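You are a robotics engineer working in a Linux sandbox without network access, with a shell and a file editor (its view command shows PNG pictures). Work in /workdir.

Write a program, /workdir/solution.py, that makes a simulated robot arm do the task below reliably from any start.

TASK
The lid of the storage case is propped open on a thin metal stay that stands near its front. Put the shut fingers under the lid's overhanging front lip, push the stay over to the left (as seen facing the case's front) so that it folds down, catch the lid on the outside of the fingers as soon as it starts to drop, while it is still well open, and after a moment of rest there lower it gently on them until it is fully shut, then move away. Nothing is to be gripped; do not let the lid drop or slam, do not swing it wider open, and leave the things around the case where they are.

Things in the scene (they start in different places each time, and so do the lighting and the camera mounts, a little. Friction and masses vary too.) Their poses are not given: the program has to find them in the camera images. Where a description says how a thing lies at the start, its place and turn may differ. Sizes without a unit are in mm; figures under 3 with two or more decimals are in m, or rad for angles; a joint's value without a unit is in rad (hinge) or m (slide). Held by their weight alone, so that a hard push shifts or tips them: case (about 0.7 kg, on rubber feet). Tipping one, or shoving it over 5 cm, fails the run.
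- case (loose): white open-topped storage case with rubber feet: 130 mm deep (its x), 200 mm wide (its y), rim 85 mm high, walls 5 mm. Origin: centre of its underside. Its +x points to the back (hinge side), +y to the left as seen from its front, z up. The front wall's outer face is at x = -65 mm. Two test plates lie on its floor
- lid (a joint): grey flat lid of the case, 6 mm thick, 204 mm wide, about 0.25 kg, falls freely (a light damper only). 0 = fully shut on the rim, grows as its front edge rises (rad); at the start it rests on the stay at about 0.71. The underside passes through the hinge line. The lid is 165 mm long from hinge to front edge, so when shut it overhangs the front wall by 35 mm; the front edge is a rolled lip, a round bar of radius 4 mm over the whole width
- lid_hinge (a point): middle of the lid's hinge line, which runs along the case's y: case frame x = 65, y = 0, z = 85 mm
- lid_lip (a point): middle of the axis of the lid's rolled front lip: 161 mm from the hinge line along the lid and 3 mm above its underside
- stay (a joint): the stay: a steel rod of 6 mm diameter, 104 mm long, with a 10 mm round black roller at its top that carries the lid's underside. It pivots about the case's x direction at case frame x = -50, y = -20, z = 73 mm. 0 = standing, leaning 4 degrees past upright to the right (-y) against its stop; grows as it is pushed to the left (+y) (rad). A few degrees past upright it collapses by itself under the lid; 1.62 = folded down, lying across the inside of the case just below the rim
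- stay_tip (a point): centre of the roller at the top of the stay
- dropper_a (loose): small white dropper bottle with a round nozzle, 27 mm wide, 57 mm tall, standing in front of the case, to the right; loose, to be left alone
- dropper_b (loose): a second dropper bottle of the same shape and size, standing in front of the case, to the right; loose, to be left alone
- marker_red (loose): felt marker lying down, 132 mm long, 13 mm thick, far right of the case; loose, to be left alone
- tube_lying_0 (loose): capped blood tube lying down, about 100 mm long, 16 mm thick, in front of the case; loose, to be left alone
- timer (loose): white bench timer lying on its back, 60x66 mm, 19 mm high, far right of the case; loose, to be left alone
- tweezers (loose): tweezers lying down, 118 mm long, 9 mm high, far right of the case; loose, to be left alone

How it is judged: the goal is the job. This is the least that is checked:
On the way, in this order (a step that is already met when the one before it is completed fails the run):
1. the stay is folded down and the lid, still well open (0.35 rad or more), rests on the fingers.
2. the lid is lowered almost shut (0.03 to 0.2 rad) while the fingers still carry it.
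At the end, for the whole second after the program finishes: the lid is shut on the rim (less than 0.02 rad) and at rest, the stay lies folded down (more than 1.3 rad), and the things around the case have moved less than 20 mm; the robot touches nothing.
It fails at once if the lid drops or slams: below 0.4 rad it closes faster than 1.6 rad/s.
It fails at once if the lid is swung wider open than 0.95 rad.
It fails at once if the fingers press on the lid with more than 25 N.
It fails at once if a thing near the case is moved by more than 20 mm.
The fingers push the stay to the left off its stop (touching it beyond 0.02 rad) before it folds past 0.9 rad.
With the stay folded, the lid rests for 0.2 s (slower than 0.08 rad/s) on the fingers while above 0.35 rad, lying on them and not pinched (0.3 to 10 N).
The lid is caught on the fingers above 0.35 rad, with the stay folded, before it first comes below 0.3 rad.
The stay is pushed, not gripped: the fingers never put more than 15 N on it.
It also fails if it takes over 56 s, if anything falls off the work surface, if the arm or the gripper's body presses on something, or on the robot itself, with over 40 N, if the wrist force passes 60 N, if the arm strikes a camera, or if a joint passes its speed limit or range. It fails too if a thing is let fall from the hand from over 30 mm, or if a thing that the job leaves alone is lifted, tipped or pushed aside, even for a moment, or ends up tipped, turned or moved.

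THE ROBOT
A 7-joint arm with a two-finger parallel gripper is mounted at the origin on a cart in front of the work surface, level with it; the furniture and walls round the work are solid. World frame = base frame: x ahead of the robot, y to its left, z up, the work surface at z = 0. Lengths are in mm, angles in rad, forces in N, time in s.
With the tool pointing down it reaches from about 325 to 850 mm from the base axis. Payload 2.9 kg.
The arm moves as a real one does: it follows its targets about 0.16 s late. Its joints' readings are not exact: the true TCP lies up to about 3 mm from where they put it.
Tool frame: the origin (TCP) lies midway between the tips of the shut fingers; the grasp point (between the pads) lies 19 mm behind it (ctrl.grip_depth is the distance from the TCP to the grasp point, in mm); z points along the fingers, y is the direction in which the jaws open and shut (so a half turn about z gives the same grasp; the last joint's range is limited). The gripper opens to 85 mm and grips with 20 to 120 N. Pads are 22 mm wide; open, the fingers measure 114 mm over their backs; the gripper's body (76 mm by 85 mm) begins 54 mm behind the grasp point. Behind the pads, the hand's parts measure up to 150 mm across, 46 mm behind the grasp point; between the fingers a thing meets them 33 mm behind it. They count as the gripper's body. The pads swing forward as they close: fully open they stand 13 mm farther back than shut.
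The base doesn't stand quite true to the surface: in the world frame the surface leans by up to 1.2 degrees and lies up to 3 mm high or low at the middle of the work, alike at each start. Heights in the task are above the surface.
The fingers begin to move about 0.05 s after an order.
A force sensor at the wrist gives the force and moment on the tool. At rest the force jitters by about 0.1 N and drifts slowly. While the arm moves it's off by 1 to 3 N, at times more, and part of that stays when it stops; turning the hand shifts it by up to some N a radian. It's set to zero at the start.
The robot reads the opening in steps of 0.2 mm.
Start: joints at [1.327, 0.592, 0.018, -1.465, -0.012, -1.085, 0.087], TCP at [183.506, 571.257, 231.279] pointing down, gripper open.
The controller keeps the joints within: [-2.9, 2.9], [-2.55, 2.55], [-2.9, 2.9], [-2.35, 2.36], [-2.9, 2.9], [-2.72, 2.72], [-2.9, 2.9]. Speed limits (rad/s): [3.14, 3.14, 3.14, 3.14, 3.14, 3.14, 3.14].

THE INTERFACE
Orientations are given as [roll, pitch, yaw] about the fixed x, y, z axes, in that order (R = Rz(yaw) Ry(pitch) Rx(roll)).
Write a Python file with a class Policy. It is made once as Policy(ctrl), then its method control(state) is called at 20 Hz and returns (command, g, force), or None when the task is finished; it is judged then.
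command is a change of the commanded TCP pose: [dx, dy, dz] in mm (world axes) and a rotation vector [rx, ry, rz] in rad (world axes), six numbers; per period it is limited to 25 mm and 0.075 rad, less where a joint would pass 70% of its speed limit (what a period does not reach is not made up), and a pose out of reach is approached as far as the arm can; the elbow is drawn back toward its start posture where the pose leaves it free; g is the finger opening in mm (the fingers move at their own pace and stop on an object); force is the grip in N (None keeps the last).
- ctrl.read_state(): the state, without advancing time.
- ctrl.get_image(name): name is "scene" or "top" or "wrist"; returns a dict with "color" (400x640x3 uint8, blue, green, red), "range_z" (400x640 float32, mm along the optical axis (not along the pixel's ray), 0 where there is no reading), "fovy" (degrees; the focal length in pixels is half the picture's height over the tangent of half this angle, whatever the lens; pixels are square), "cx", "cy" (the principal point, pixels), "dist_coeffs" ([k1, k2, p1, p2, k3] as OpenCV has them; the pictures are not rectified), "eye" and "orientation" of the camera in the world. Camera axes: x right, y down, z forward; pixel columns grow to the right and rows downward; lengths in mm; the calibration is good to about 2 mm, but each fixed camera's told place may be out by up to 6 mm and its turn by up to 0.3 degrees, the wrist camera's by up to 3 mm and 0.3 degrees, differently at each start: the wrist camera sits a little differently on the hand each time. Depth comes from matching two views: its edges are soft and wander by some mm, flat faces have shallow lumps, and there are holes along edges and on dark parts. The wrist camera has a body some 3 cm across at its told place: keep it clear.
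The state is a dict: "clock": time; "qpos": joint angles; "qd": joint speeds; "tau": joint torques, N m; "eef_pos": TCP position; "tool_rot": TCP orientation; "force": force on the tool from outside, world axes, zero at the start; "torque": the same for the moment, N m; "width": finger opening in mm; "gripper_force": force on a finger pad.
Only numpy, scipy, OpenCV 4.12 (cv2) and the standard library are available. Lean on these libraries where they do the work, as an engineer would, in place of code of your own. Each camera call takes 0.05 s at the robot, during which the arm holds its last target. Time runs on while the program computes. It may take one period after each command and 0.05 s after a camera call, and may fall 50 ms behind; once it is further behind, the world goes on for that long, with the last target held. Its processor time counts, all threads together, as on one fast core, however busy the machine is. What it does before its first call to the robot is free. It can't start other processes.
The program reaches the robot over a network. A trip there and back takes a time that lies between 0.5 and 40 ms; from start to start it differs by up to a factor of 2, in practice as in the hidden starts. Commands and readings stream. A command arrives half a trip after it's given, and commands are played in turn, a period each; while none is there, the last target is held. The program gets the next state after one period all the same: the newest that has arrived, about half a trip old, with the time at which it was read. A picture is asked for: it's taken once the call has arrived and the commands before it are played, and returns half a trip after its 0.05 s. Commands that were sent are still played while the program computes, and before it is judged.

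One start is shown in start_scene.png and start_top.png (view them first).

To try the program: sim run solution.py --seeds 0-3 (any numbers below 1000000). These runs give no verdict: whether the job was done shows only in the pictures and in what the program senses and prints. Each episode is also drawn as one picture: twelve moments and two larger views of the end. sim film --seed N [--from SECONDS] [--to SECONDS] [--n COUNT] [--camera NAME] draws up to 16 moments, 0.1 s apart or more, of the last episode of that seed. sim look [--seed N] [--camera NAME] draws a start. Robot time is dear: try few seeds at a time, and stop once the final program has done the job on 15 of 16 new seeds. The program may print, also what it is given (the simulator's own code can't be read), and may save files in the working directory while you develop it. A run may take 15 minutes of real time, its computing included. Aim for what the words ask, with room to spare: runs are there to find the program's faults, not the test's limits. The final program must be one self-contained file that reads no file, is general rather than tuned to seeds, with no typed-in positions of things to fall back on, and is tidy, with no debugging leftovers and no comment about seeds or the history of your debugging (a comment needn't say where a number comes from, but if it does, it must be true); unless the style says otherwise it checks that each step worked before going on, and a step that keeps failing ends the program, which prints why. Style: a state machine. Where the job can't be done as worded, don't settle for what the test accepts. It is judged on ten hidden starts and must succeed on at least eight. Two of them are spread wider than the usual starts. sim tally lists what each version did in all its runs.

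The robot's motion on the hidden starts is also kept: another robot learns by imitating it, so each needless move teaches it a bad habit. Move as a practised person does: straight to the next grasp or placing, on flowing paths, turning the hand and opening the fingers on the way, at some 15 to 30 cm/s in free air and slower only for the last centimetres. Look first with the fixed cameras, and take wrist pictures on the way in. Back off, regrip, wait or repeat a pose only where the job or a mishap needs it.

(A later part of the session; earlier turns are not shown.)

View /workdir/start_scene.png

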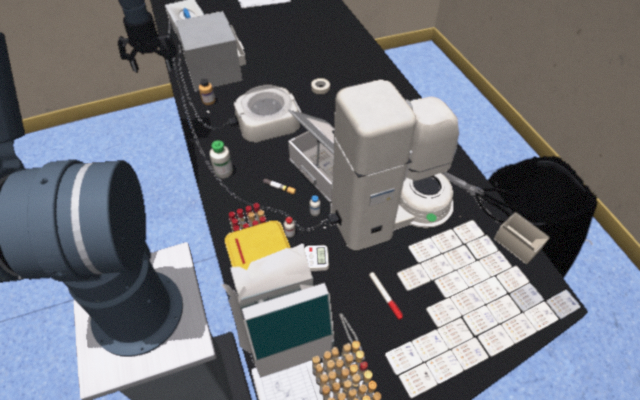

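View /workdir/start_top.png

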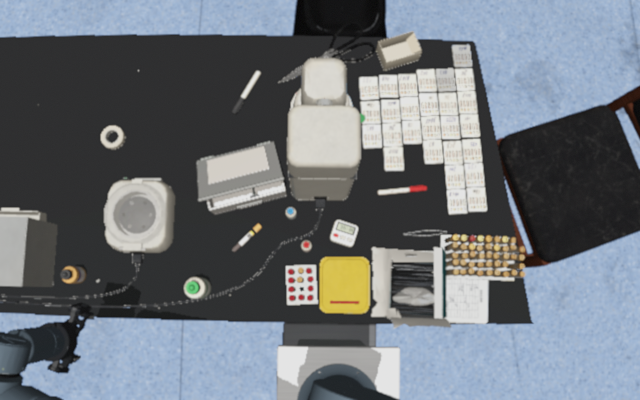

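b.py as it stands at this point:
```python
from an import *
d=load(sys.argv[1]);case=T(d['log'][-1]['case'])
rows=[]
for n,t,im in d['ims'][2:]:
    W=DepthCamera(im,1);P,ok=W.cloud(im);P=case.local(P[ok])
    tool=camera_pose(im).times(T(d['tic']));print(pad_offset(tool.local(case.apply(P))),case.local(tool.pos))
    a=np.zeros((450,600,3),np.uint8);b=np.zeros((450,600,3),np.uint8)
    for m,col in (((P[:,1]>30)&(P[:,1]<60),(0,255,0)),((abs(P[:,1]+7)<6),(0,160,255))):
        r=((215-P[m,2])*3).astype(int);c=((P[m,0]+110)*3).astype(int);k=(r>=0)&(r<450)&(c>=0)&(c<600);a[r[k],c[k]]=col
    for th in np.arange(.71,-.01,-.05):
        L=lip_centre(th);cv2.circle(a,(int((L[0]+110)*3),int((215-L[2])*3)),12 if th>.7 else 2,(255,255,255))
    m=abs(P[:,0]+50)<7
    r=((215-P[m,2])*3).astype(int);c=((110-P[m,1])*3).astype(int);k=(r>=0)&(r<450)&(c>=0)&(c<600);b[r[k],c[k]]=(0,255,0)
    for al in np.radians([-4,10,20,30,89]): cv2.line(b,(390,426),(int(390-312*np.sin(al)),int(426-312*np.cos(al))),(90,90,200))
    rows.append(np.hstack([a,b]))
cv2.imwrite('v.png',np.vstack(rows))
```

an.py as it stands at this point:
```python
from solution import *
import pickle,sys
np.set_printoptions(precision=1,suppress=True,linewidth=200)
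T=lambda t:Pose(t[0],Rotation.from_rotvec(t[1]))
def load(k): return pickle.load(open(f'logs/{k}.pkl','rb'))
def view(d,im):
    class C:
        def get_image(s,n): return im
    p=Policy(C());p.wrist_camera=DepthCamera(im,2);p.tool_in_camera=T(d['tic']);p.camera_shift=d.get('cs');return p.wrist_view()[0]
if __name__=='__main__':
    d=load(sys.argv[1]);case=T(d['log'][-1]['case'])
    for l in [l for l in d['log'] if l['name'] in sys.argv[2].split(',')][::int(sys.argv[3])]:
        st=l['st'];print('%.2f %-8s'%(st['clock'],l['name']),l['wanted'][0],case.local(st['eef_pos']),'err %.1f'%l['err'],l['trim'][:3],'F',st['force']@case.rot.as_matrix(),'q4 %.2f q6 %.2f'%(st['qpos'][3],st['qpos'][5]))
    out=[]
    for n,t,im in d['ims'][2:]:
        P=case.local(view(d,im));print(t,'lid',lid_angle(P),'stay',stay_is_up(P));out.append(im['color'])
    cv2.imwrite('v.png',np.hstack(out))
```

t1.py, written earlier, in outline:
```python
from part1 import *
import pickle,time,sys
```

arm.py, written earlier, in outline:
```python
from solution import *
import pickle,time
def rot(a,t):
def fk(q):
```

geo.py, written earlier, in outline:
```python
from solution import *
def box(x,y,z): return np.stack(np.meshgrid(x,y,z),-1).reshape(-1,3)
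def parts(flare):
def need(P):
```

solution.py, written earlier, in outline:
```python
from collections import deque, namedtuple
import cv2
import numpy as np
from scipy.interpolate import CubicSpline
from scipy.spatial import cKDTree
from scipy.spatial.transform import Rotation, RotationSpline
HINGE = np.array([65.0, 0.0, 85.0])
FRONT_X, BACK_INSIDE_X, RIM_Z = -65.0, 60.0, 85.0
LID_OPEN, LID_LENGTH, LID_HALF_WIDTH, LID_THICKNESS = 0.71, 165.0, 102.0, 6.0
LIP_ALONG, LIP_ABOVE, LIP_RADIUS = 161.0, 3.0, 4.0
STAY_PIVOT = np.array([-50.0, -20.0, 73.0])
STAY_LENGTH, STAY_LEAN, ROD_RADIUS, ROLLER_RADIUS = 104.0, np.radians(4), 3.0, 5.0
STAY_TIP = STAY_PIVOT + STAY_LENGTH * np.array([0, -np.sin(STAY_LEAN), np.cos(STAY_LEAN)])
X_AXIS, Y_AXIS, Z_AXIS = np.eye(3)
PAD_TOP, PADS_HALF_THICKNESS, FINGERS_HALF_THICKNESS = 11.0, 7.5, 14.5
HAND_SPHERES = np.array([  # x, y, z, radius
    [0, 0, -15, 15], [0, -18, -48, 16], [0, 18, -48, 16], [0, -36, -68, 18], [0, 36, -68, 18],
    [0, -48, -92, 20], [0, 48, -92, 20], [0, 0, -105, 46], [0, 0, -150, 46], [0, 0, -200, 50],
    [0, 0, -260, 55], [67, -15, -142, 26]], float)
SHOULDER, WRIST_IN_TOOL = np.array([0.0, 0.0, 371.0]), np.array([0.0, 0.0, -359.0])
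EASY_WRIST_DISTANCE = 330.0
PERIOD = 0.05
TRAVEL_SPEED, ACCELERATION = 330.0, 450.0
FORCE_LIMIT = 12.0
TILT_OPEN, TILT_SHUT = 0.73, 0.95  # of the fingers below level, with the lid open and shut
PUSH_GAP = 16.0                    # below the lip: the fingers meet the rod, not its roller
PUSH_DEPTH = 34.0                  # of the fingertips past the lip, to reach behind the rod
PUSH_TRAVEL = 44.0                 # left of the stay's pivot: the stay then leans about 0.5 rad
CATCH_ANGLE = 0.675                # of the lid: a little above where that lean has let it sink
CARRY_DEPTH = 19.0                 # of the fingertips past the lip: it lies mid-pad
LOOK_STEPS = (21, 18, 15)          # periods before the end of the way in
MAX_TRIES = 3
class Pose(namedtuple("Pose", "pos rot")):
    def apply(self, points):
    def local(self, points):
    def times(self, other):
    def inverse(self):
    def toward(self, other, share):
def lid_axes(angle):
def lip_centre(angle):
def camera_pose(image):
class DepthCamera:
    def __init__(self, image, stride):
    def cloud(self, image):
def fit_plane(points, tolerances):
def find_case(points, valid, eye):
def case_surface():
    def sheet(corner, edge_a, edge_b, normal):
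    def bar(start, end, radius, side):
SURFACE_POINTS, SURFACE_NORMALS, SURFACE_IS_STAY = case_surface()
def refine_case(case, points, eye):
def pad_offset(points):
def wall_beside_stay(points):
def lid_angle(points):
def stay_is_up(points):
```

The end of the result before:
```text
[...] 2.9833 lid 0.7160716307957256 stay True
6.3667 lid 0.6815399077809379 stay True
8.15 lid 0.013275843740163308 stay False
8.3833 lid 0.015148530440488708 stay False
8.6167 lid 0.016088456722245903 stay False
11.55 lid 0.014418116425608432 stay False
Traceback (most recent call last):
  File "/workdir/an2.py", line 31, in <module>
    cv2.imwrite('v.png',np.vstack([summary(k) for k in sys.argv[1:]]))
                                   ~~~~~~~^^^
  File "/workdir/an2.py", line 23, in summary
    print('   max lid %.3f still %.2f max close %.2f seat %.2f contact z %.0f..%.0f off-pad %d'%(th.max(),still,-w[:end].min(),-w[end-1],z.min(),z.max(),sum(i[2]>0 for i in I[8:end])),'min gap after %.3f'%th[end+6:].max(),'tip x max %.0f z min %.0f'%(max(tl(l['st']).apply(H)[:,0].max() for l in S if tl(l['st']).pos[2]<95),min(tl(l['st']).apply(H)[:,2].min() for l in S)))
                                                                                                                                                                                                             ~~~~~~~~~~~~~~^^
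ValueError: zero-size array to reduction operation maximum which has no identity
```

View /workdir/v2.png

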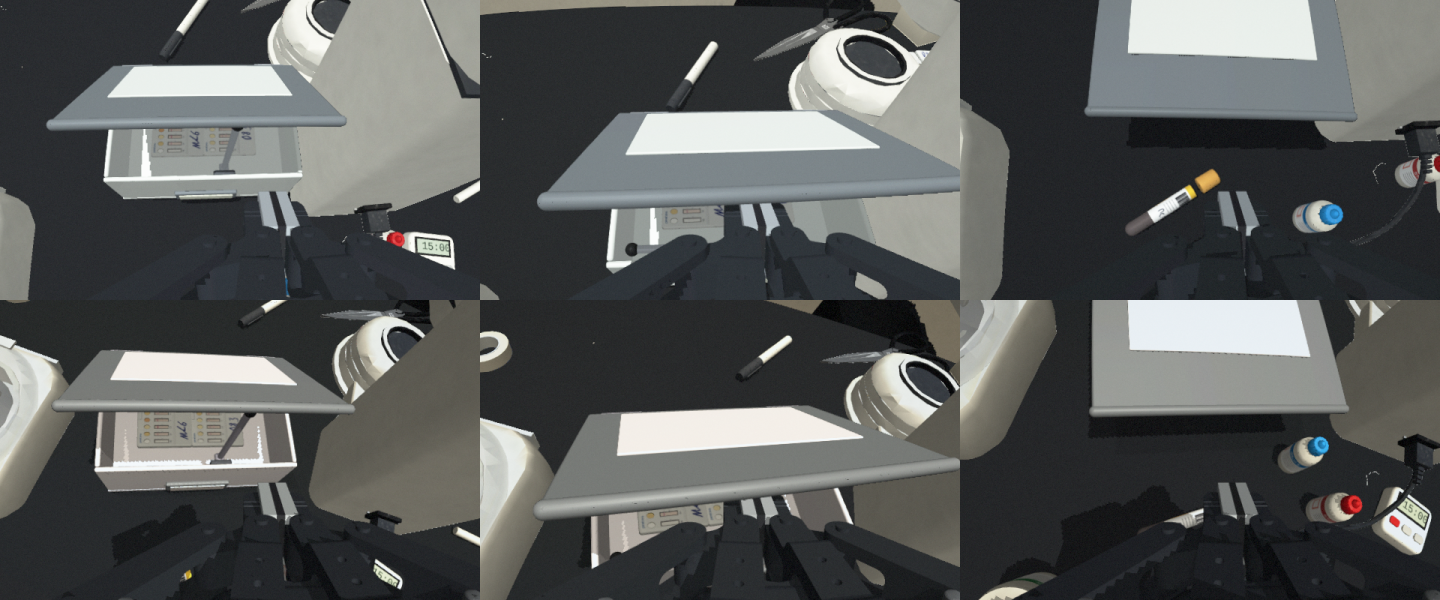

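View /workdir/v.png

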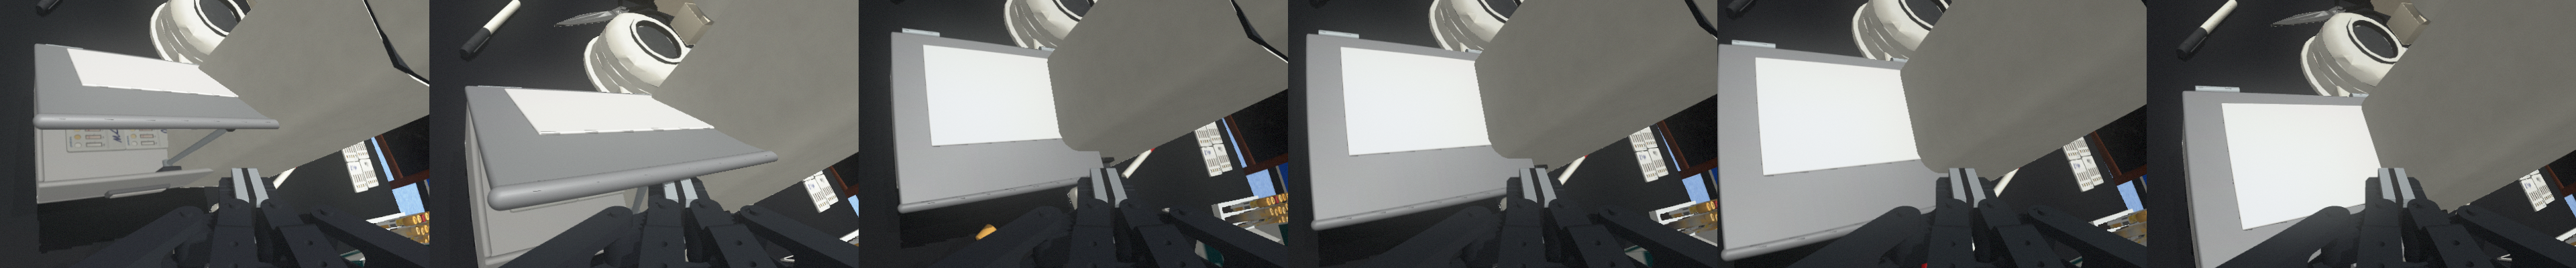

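```bash
cd /workdir; python3 an2.py 646_198 574_217; python3 b.py 597_191; python3 -c "
from an import *
d=load('597_191');im=d['ims'][3][2]['color'];a=cv2.resize((255*(im[200:400,200:480]/255)**.6).astype(np.uint8),None,fx=3,fy=3,interpolation=cv2.INTER_CUBIC)
v=cv2.imread('v.png')[:900];cv2.imwrite('v.png',np.vstack([v,np.hstack([a,np.zeros((600,360,3),np.uint8)])]))"; sim film --seed 9 --from 4.4 --to 7.4 --n 16 --camera wrist
```

View /workdir/v.png

View /workdir/pics/part_5_9.png

```text
646_198 top err [ 2.2 -4.8 -1.8] cam [2.  1.6 0. ] pics 5 q4min -1.95 T 9.8
   err {'insert': 5.8, 'push': 2.3, 'catch': 3.2, 'rest': 2.7, 'lower': 7.0} F {'insert': 2.0, 'push': 3.2, 'catch': 1.2, 'rest': 1.7, 'lower': 2.7}
   max lid 0.677 still 0.78 max close 0.58 seat 0.12 contact z -20..-16 off-pad 0 min gap after -0.036 tip x max -84 z min 57
   lid 0.719(imp -0.100) up 1 wall -86 | lid 0.678(imp 0.671) up 0 wall -76 | lid 0.004(imp -0.100) up 0 wall -86
574_217 top err [ -4.    2.3 -12.6] cam [ 2.4 -0.8  0. ] pics 5 q4min -2.21 T 9.6
   err {'insert': 8.8, 'push': 4.6, 'catch': 2.3, 'rest': 1.9, 'lower': 6.3} F {'insert': 1.3, 'push': 2.5, 'catch': 2.8, 'rest': 1.8, 'lower': 3.1}
   max lid 0.680 still 0.78 max close 0.58 seat 0.18 contact z -18..-13 off-pad 0 min gap after -0.076 tip x max -86 z min 54
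   lid 0.718(imp -0.100) up 1 wall -89 | lid 0.685(imp 0.678) up 0 wall -84 | lid 0.010(imp -0.100) up 0 wall -91
[ 0.2 -1.2  0. ] [-98.8  -2.2 211.3]
[-4.  -1.5  0. ] [-56.9   4.1 165.5]
[ 0.3 -1.2  0. ] [-114.9    2.6  208. ]
[ 0.3 -1.1  0. ] [-106.6   -8.8  192. ]
[ 0.2 -1.1  0. ] [-93.5 -20.2 178. ]
[ 0.3 -1.   0. ] [-57.8   4.8 165.5]
picture: /workdir/pics/part_5_9.png
```

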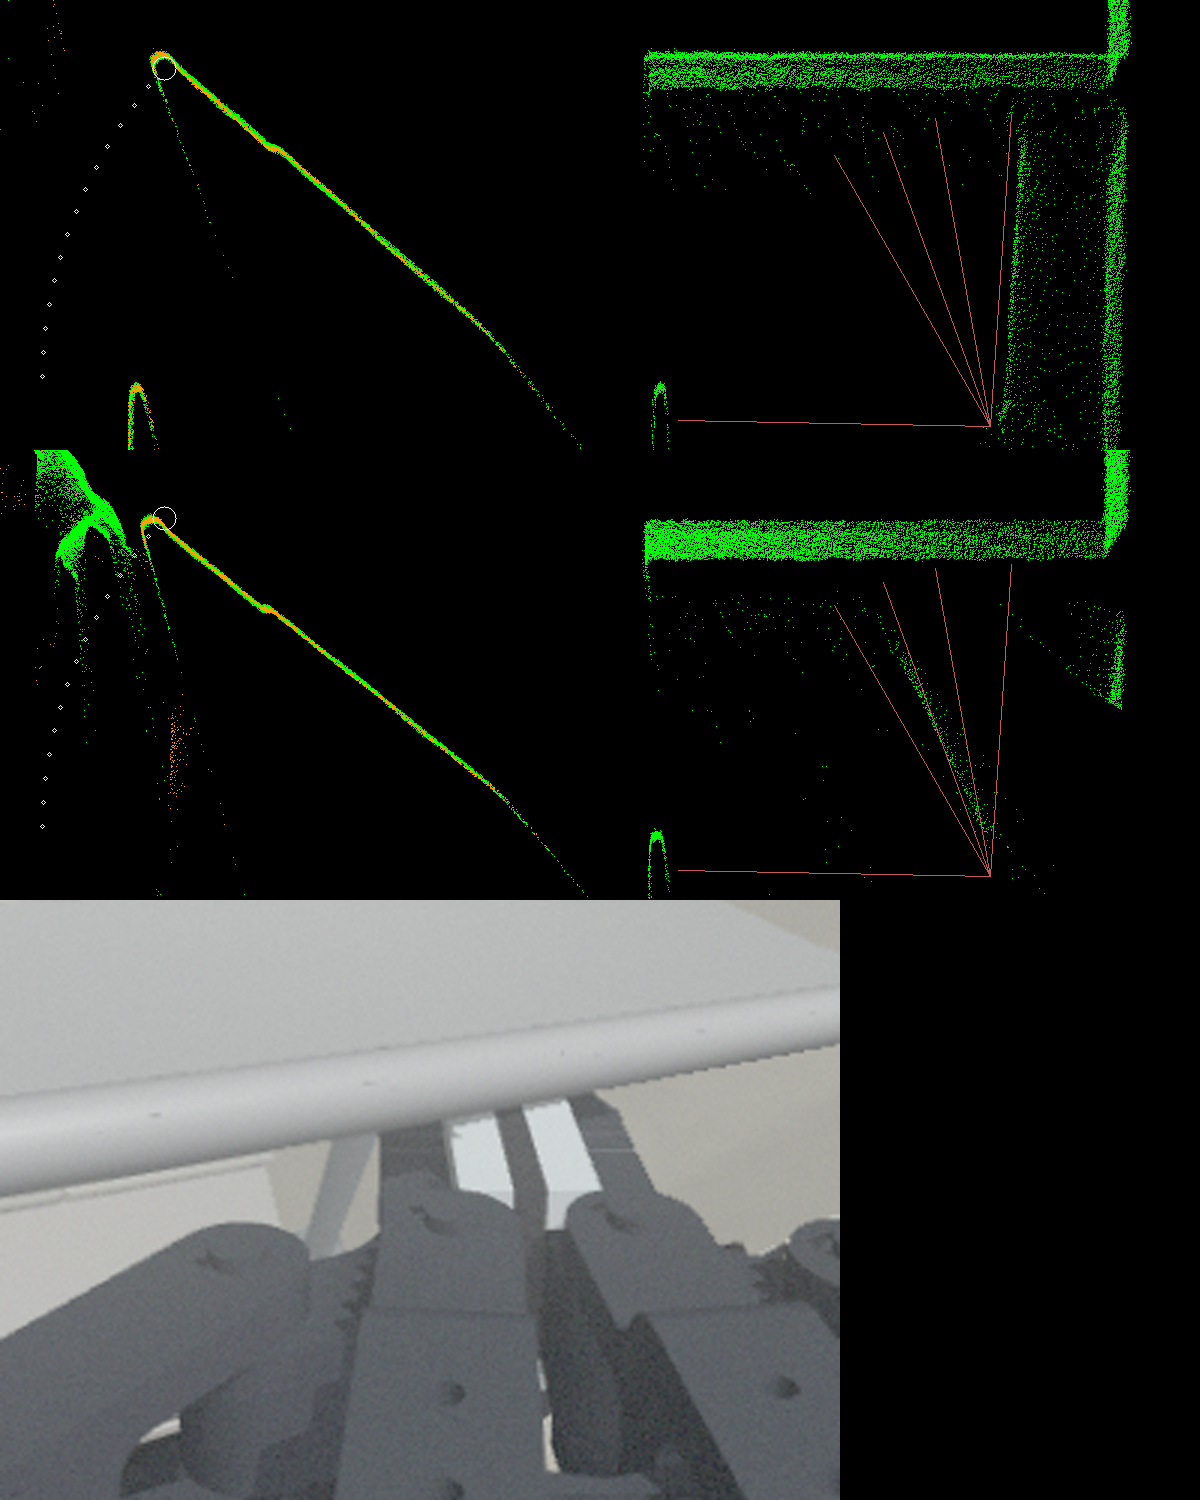

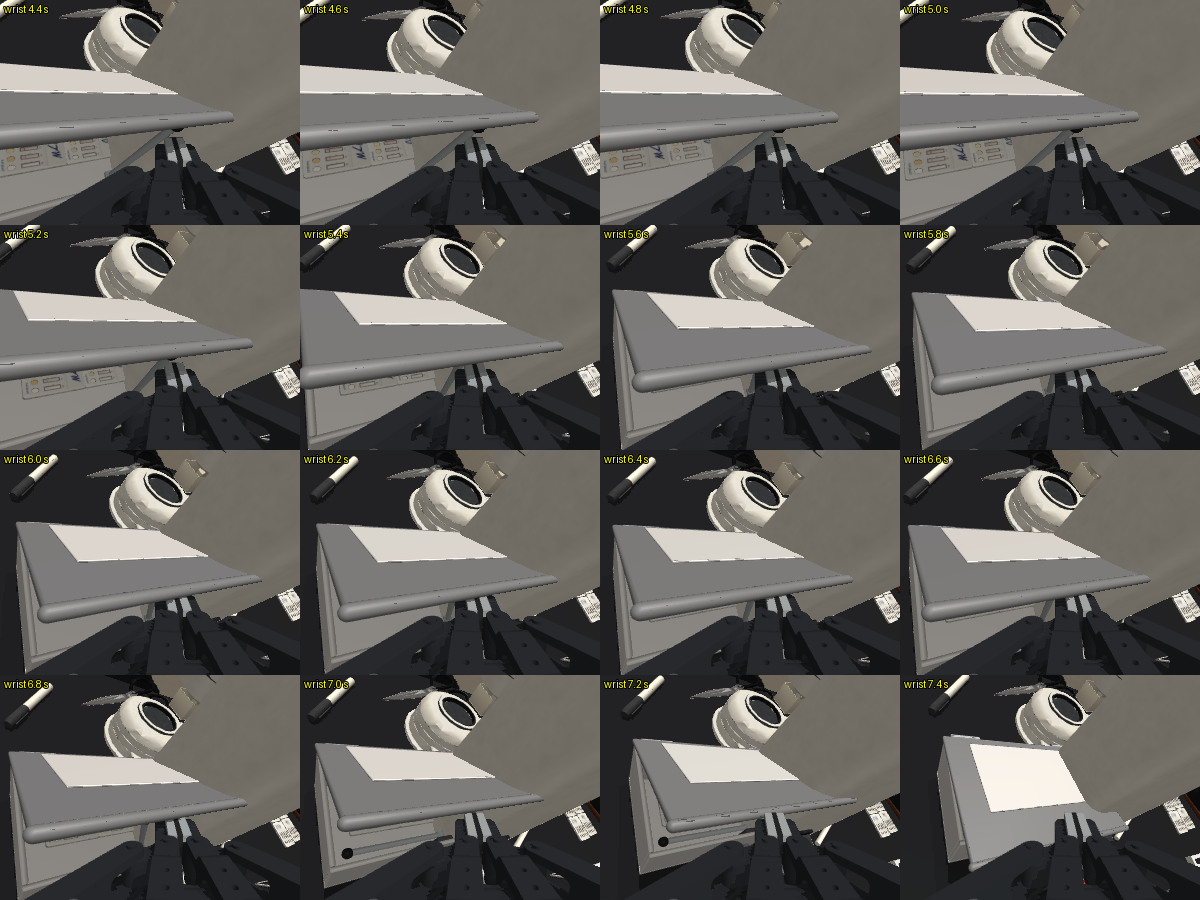

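```bash
cd /workdir; cat > d.py <<'E'
from an import *
from t1 import overlay
import solution,glob
out=[]
for k in sys.argv[1:]:
    d=load(k);top=T(d['log'][0]['case']);case=T(d['log'][-1]['case']);im=d['ims'][2][2];d['cs']=np.zeros(3);P=view(d,im)
    c=refine_case(top,P,im['eye']);c2=refine_case(c,P,im['eye']);c3=refine_case(c2,P,im['eye'])
    print(k,c.local(im['eye']),[top.local(x.apply(STAY_TIP))-STAY_TIP for x in (c,c2,c3)])
    Q=c.local(P);m=(Q[:,2]>95)&(Q[:,2]<170)&(Q[:,0]<-20)&(Q[:,0]>-90)&(Q[:,1]>-70)&(Q[:,1]<10)
    a=np.zeros((400,400,3),np.uint8)
    for x,y,z in Q[m]: cv2.circle(a,(int((10-y-(z-73)*np.tan(STAY_LEAN))*5),int((-15-x)*5)),1,(0,255,0),-1)
    cv2.circle(a,(150,175),15,(0,0,255))
    out.append(np.hstack([overlay(im,c),a]))
cv2.imwrite('v.png',np.vstack(out))
E
python3 d.py 597_191 646_198 574_217 567_295
```

View /workdir/v.png

```text
597_191 [-114.9   98.9  332.2] [array([-12.9,   6.3,  -0.9]), array([-12.9,   6.4,  -1. ]), array([-12.9,   6.4,  -1. ])]
646_198 [-150.7  -17.3  374.5] [array([-3.6,  6.4,  0.5]), array([-3.5,  6.5,  0.5]), array([-3.5,  6.5,  0.5])]
574_217 [-151.7   34.1  349.6] [array([ 1.8, -3.3, 11.3]), array([ 1.8, -3.3, 11.3]), array([ 1.8, -3.3, 11.3])]
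567_295 [-154.7   33.9  376. ] [array([ 0.5, -2. ,  1.7]), array([ 0.5, -2. ,  1.7]), array([ 0.5, -2. ,  1.7])]
```

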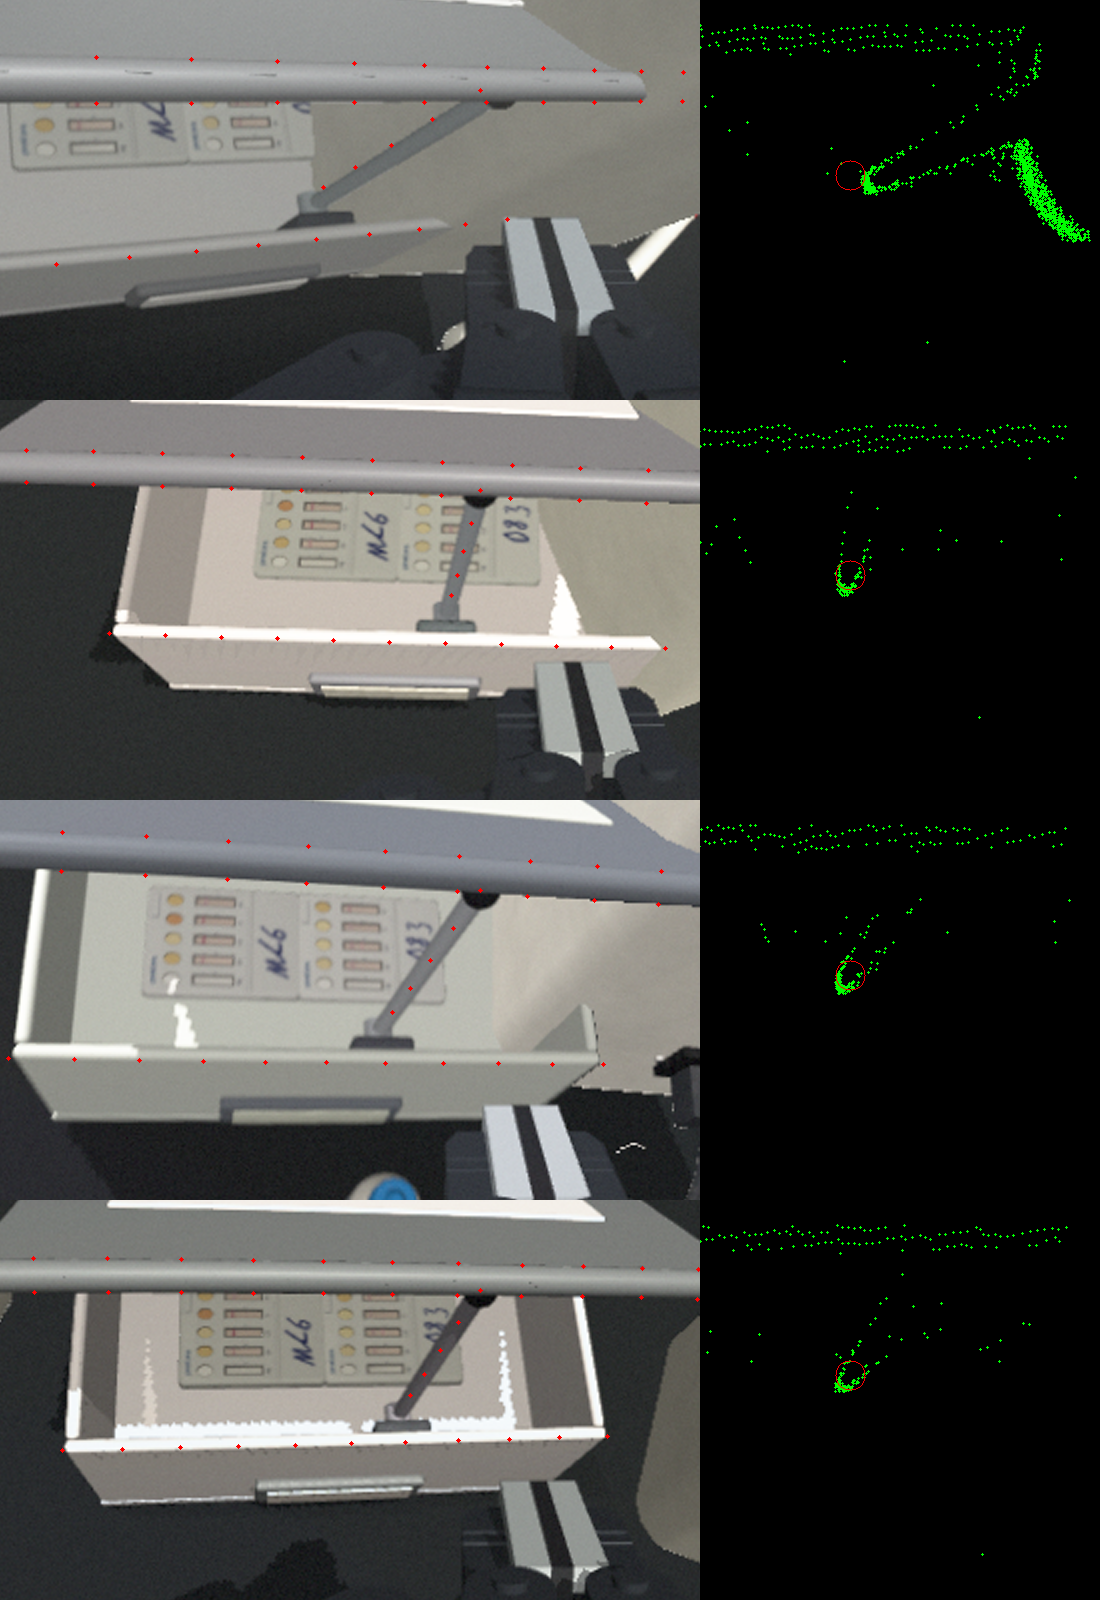

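```bash
cd /workdir; cat > fit.py <<'E'
from an import *
from arm import fk,q0
from scipy.optimize import least_squares
p0,R0,_,_=fk(q0)
def ik(q,p,r,n=3):
    for _ in range(n):
        pp,R,J,_=fk(q);q=q+np.linalg.pinv(J)@np.r_[(p-pp)/1000,(r*Rotation.from_matrix(R).inv()).as_rotvec()]
    return q
def prep(k):
    L=load(k)['log'][1:-1];st=load(k)['log'][0]['st'];dp=p0-st['eef_pos'];dR=Rotation.from_euler('xyz',st['tool_rot']).inv()*Rotation.from_matrix(R0)
    t=np.array([l['st']['clock'] for l in L]);Q=np.array([l['st']['qpos'] for l in L]);C=[]
    from scipy.ndimage import gaussian_filter1d as g
    Qs=g(Q,3,axis=0,mode='nearest')
    for i,l in enumerate(L):
        w=T(l['frame']).times(T(l['wanted']));C.append(ik(Qs[min(i+4,len(L)-1)],w.pos+l['trim'][:3]+dp,Rotation.from_rotvec(l['trim'][3:])*w.rot*dR))
    return t,Q,np.array(C)
def model(x,t,C,Q0):
    D,t1,t2,Ti,f=x[0],x[1],x[2],x[3],x[4:11]*1e-3;dt=.01;tt=np.arange(t[0],t[-1]+dt,dt)
    Rr=np.stack([np.interp(tt-D,t,C[:,j]) for j in range(7)],1);q=Q0.copy();r=q.copy();I=np.zeros(7);o=[]
    for c in Rr:
        o.append(q);r=r+(c-r)*dt/t1;e=r-q;u=e+I;q=q+dt*np.sign(u)*np.maximum(abs(u)-f,0)/t2;I=np.clip(I+e*dt/Ti,-x[11]*f,x[11]*f)
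    o=np.array(o);return np.stack([np.interp(t,tt,o[:,j]) for j in range(7)],1)
if __name__=='__main__':
    Ds=[prep(k) for k in ('632_235','597_191','646_198','574_217')]
    res=lambda x:np.concatenate([((model(x,t,C,Q[0])-Q)[t>3.1][:,[0,1,2,3,5]]).ravel() for t,Q,C in Ds])*1e3
    x0=np.r_[.08,.06,.05,.4,[6]*7,1.5];r=least_squares(res,x0,bounds=([0,.012,.012,.05]+[0]*7+[0],[.3,.3,.3,5]+[30]*7+[5]),loss='soft_l1',f_scale=2,diff_step=.03,max_nfev=25,x_scale=x0)
    np.set_printoptions(precision=3);print(r.x,res(r.x).std(),res(np.r_[.1,.05,.04,5,[0]*7,1]).std());np.save('fx.npy',r.x)
E
time OMP_NUM_THREADS=1 python3 fit.py
```

```text
[ 0.073  0.17   0.058  0.158  6.066  6.822  5.628  6.75  19.887 11.739  6.     2.856] 3.1747490721406306 9.760971315880015

real	0m18.147s
user	0m17.920s
sys	0m0.148s
```

```bash
cd /workdir; cat > tune.py <<'E'
from solution import *
from arm import fk,q0
import sys
from multiprocessing import Pool
np.set_printoptions(precision=1,suppress=True,linewidth=200)
x=np.load('fx.npy');D,t1,t2,Ti,f=x[0],x[1],x[2],x[3],x[4:11]*1e-3
p0,R0,_,_=fk(q0);start=Pose(p0,Rotation.from_matrix(R0))
def run(a):
    (kp,ki,kr,vmax),(cx,cy,yaw,sw),extra=a
    c=Pose(np.array([cx,cy,3.]),Rotation.from_euler('z',yaw,degrees=True));s=Stroke(np.radians(sw))
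    A=timed_path((c.inverse().times(start),330),s.reach_in());B=timed_path((A[-1],65),s.push());C=timed_path((B[-1],55),s.catch());L=timed_path((C[-1],50),s.lower_and_leave())
    path=list(A)+list(B)+list(C)+[C[-1]]*15+list(L)[:-8];path=[c.times(p) for p in path]
    qc=q0.copy();q=q0+[0,0,.002,-.006,0,0,0];r=q0.copy();I=np.zeros(7);hist=[q0]*30
    p,R,_,_=fk(q);cur=Pose(p,Rotation.from_matrix(R));off=start.pos-cur.pos;offr=cur.rot.inv()*start.rot;recent=deque([cur]*9,maxlen=9);trim=np.zeros(6);E=[];Ps=[]
    for w in path:
        p,R,_,_=fk(q);actual=Pose(p,Rotation.from_matrix(R));Ps.append(p)
        trail=np.array([pose.pos for pose in recent]);legs=np.diff(trail,axis=0)
        sh=np.clip(np.sum((p-trail[:-1])*legs,1)/(np.sum(legs**2,1)+1e-9),0,1);i=np.argmin(np.linalg.norm(trail[:-1]+sh[:,None]*legs-p,axis=1))
        n=recent[i].toward(recent[i+1],sh[i]);miss=np.r_[n.pos-p,(n.rot*actual.rot.inv()).as_rotvec()];E.append(miss[:3])
        if np.linalg.norm(legs[-1])<vmax*.05: trim+=miss*np.repeat([ki,kr],3)
        recent.append(w);tp=w.pos+trim[:3]+kp*miss[:3]+off;tr=Rotation.from_rotvec(trim[3:])*w.rot*offr;prev=qc
        for it in range(2):
            p,R,J,_=fk(qc);Ji=np.linalg.pinv(J);qc=qc+Ji@np.r_[(tp-p)/1000,(tr*Rotation.from_matrix(R).inv()).as_rotvec()]+(np.eye(7)-Ji@J)@(q0-qc)*.012
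        for k in range(5):
            hist.append(prev+(qc-prev)*(k+1)/5);cq=hist[-1-max(0,int(round(D*100))-4+extra)]
            r=r+(cq-r)*.01/t1;e=r-q;u=e+I;q=q+.01*np.sign(u)*np.maximum(abs(u)-f,0)/t2;I=np.clip(I+e*.01/Ti,-x[11]*f,x[11]*f)
    E=np.linalg.norm(E,axis=1);a=len(A);b=a+len(B);cc=b+len(C);v=np.linalg.norm(np.diff(Ps,axis=0),axis=1)*20
    return [E[a-6:a+4].max(),E[a+4:b+4].max(),E[b+4:cc+4].max(),E[cc+8:cc+15].max(),v[cc+8:cc+16].max(),E[cc+15:].max(),np.sqrt((E[a-6:]**2).mean())]
cases=[(632,235,-1,5),(567,295,22,15),(597,191,4,35),(646,198,-20,5),(574,217,5,15),(540,220,20,30),(600,300,-15,0),(620,240,25,30)]
if __name__=='__main__':
  with Pool(4) as P:
    for g in [(0,.12,.04,135),(0,.06,.04,135),(0,.03,.02,135),(.5,.06,.02,135),(.8,.06,.02,135),(1.2,.06,.02,135),(.8,.12,.02,135),(.8,.03,.02,135),(1.2,.12,.02,135),(1.6,.08,.02,135)]:
        print(g,*[np.mean(P.map(run,[(g,c,ex) for c in cases]),0) for ex in (0,4)])
E
OMP_NUM_THREADS=1 python3 tune.py
```

```text
(0, 0.12, 0.04, 135) [4.7 3.6 1.5 1.5 3.8 7.  2.6] [5.  3.5 1.6 1.6 3.6 7.1 2.8]
(0, 0.06, 0.04, 135) [3.5 4.  1.5 2.1 4.3 5.9 2.4] [3.7 4.  1.5 2.2 4.2 6.1 2.4]
(0, 0.03, 0.02, 135) [3.2 4.8 1.4 2.3 2.5 5.8 2.5] [3.2 4.8 1.3 2.3 2.7 5.8 2.5]
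(0.5, 0.06, 0.02, 135) [3.7 4.1 1.2 1.8 4.5 5.3 2.1] [4.1 4.2 1.3 1.7 5.2 5.2 2.1]
(0.8, 0.06, 0.02, 135) [ 3.9  4.1  1.3  2.  11.   4.7  2. ] [ 4.5  4.2  1.4  2.1 10.1  5.3  2.2]
(1.2, 0.06, 0.02, 135) [ 4.5  4.2  1.5  2.5 24.4  5.4  2.3] [ 5.3  3.9  2.1  3.  30.9  7.9  3.2]
(0.8, 0.12, 0.02, 135) [ 4.5  3.9  1.5  2.  20.5  5.7  2.2] [ 4.8  4.1  2.2  2.4 23.5  7.1  2.9]
(0.8, 0.03, 0.02, 135) [3.8 4.4 1.4 2.3 8.1 5.3 2.1] [4.3 4.6 1.4 2.3 8.5 5.1 2.2]
(1.2, 0.12, 0.02, 135) [ 5.   4.1  1.5  2.7 37.2  6.5  2.7] [ 5.6  3.6  2.6  4.1 50.8  9.6  4.2]
(1.6, 0.08, 0.02, 135) [ 4.9  4.   2.3  3.5 49.8  6.8  3.1] [ 8.1  4.7  3.4  5.7 75.8 12.9  6.3]
```

```bash
cd /workdir; cat > mc.py <<'E'
import solution
from geo import *
from multiprocessing import Pool
HS={fl:parts(fl) for fl in (0,.39)}
TH=np.arange(.76,.5,-.003);LS=np.array([lip_centre(t) for t in TH])[:,::2]
def lid_f(P):
    P=P[P[:,2]>P[:,2].max()-70];d=cKDTree(P[:,::2]).query(LS,distance_upper_bound=4)[0];k=np.argmax(d<4);return TH[k] if d[k]<4 else 0
def lid_s(al):
    z=73+104*np.cos(al)-85;return np.arctan2(z,115)+np.arcsin(5/np.hypot(z,115))
def trial(s,H,rng,via):
    c=rng.normal(0,1.6,3);e1=c+rng.normal(0,2.2,3);e2=c+rng.normal(0,1.5,3)
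    b=s.push()[0][0];k=s.catch()[-1][0];P0=b.apply(H)+e1;d=k.pos+e2-b.pos-e1
    al,r,x,i=need(P0)
    if al<0: return 'miss',0
    hook=r>99 and r<103
    for t in np.linspace(0,1,25)[1:]:
        P=P0+d*[t**via,t,t]
        if t>.3 and lid_f(P)>lid_s(al)+.003: return ('hook' if hook else 'ok'),lid_f(P0+d)-lid_s(al)
        cen=STAY_PIVOT+104*np.array([0,np.sin(al),np.cos(al)]);v=cen-P;dd=np.linalg.norm(v,axis=1);j=dd.argmin()
        if dd[j]<4.2:
            if v[j]@[0,np.cos(al),-np.sin(al)]/dd[j]>.75: al=max(al,need(P)[0])
            elif dd[j]<3.5: return 'trap',0
    return 'low',0
def job(a):
    gap,dep,sl,trav,ca,cd,via,back=a;solution.PUSH_GAP=gap;solution.PUSH_TRAVEL=trav;solution.CATCH_ANGLE=ca
    o=str(a)
    for sw in (0,20,35):
        s=Stroke(np.radians(sw));s.push_depth=dep-sl*np.sin(s.swing);s.carry_depth=cd-5*np.sin(s.swing);s.end_y=s.end_y
        if back:
            k=s.catch()[-1][0];s.catch=lambda k=k:[(Pose(k.pos-[0,back,0],k.rot),0)]
        rng=np.random.default_rng(0);R=[trial(s,HS[(0,.39)[n%2]][0],rng,via) for n in range(160)]
        o+=' | '+' '.join('%s%d'%(k[0],sum(r[0]==k for r in R)) for k in('miss','hook','trap','low'))+' lift %.3f'%np.mean([r[1] for r in R if r[1]])
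    return o
if __name__=='__main__':
    with Pool(4) as p:
        for o in p.imap(job,eval(open('g.txt').read())): print(o)
E
echo "[(16,34,12,44,.675,19,1,0)]+[(g,d+(g-16)*.9,12,t,.675,cd,v,0) for g,t in((16,44),(20,42)) for d in (36,39,42) for cd,v in ((19,1),(17,1),(17,.5))]" > g.txt; time OMP_NUM_THREADS=1 python3 mc.py
```

```text
(16, 34, 12, 44, 0.675, 19, 1, 0) | m0 h1 t0 l16 lift 0.032 | m0 h4 t0 l27 lift 0.035 | m1 h1 t2 l27 lift 0.038
(16, 36.0, 12, 44, 0.675, 19, 1, 0) | m0 h1 t0 l6 lift 0.035 | m0 h4 t0 l14 lift 0.039 | m0 h3 t1 l15 lift 0.043
(16, 36.0, 12, 44, 0.675, 17, 1, 0) | m0 h1 t0 l6 lift 0.035 | m0 h4 t0 l14 lift 0.039 | m0 h3 t0 l16 lift 0.043
(16, 36.0, 12, 44, 0.675, 17, 0.5, 0) | m0 h1 t0 l6 lift 0.035 | m0 h4 t0 l14 lift 0.039 | m0 h3 t0 l16 lift 0.043
(16, 39.0, 12, 44, 0.675, 19, 1, 0) | m0 h0 t0 l2 lift 0.043 | m0 h6 t0 l2 lift 0.045 | m0 h6 t0 l3 lift 0.052
(16, 39.0, 12, 44, 0.675, 17, 1, 0) | m0 h0 t0 l2 lift 0.043 | m0 h6 t0 l2 lift 0.045 | m0 h6 t0 l3 lift 0.052
(16, 39.0, 12, 44, 0.675, 17, 0.5, 0) | m0 h0 t0 l2 lift 0.043 | m0 h6 t0 l2 lift 0.045 | m0 h6 t0 l3 lift 0.052
(16, 42.0, 12, 44, 0.675, 19, 1, 0) | m0 h0 t0 l0 lift 0.051 | m0 h7 t0 l0 lift 0.053 | m0 h4 t0 l0 lift 0.062
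(16, 42.0, 12, 44, 0.675, 17, 1, 0) | m0 h0 t0 l0 lift 0.051 | m0 h7 t0 l0 lift 0.053 | m0 h4 t0 l0 lift 0.062
(16, 42.0, 12, 44, 0.675, 17, 0.5, 0) | m0 h0 t0 l0 lift 0.051 | m0 h7 t0 l0 lift 0.053 | m0 h4 t0 l0 lift 0.062
(20, 39.6, 12, 42, 0.675, 19, 1, 0) | m0 h0 t0 l6 lift 0.038 | m0 h1 t0 l13 lift 0.042 | m0 h1 t0 l15 lift 0.046
(20, 39.6, 12, 42, 0.675, 17, 1, 0) | m0 h0 t0 l6 lift 0.038 | m0 h1 t0 l13 lift 0.042 | m0 h1 t0 l15 lift 0.046
(20, 39.6, 12, 42, 0.675, 17, 0.5, 0) | m0 h0 t0 l6 lift 0.038 | m0 h1 t0 l13 lift 0.042 | m0 h1 t0 l15 lift 0.046
(20, 42.6, 12, 42, 0.675, 19, 1, 0) | m0 h0 t0 l2 lift 0.047 | m0 h1 t0 l2 lift 0.049 | m0 h2 t0 l3 lift 0.056
(20, 42.6, 12, 42, 0.675, 17, 1, 0) | m0 h0 t0 l2 lift 0.047 | m0 h1 t0 l2 lift 0.049 | m0 h2 t0 l3 lift 0.056
(20, 42.6, 12, 42, 0.675, 17, 0.5, 0) | m0 h0 t0 l2 lift 0.047 | m0 h1 t0 l2 lift 0.049 | m0 h2 t0 l3 lift 0.056
(20, 45.6, 12, 42, 0.675, 19, 1, 0) | m0 h0 t0 l0 lift 0.056 | m0 h0 t0 l0 lift 0.058 | m0 h2 t0 l0 lift 0.076
(20, 45.6, 12, 42, 0.675, 17, 1, 0) | m0 h0 t0 l0 lift 0.056 | m0 h0 t0 l0 lift 0.058 | m0 h2 t0 l0 lift 0.076
(20, 45.6, 12, 42, 0.675, 17, 0.5, 0) | m0 h0 t0 l0 lift 0.056 | m0 h0 t0 l0 lift 0.058 | m0 h2 t0 l0 lift 0.076

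real	0m27.351s
user	1m34.632s
sys	0m0.199s
```

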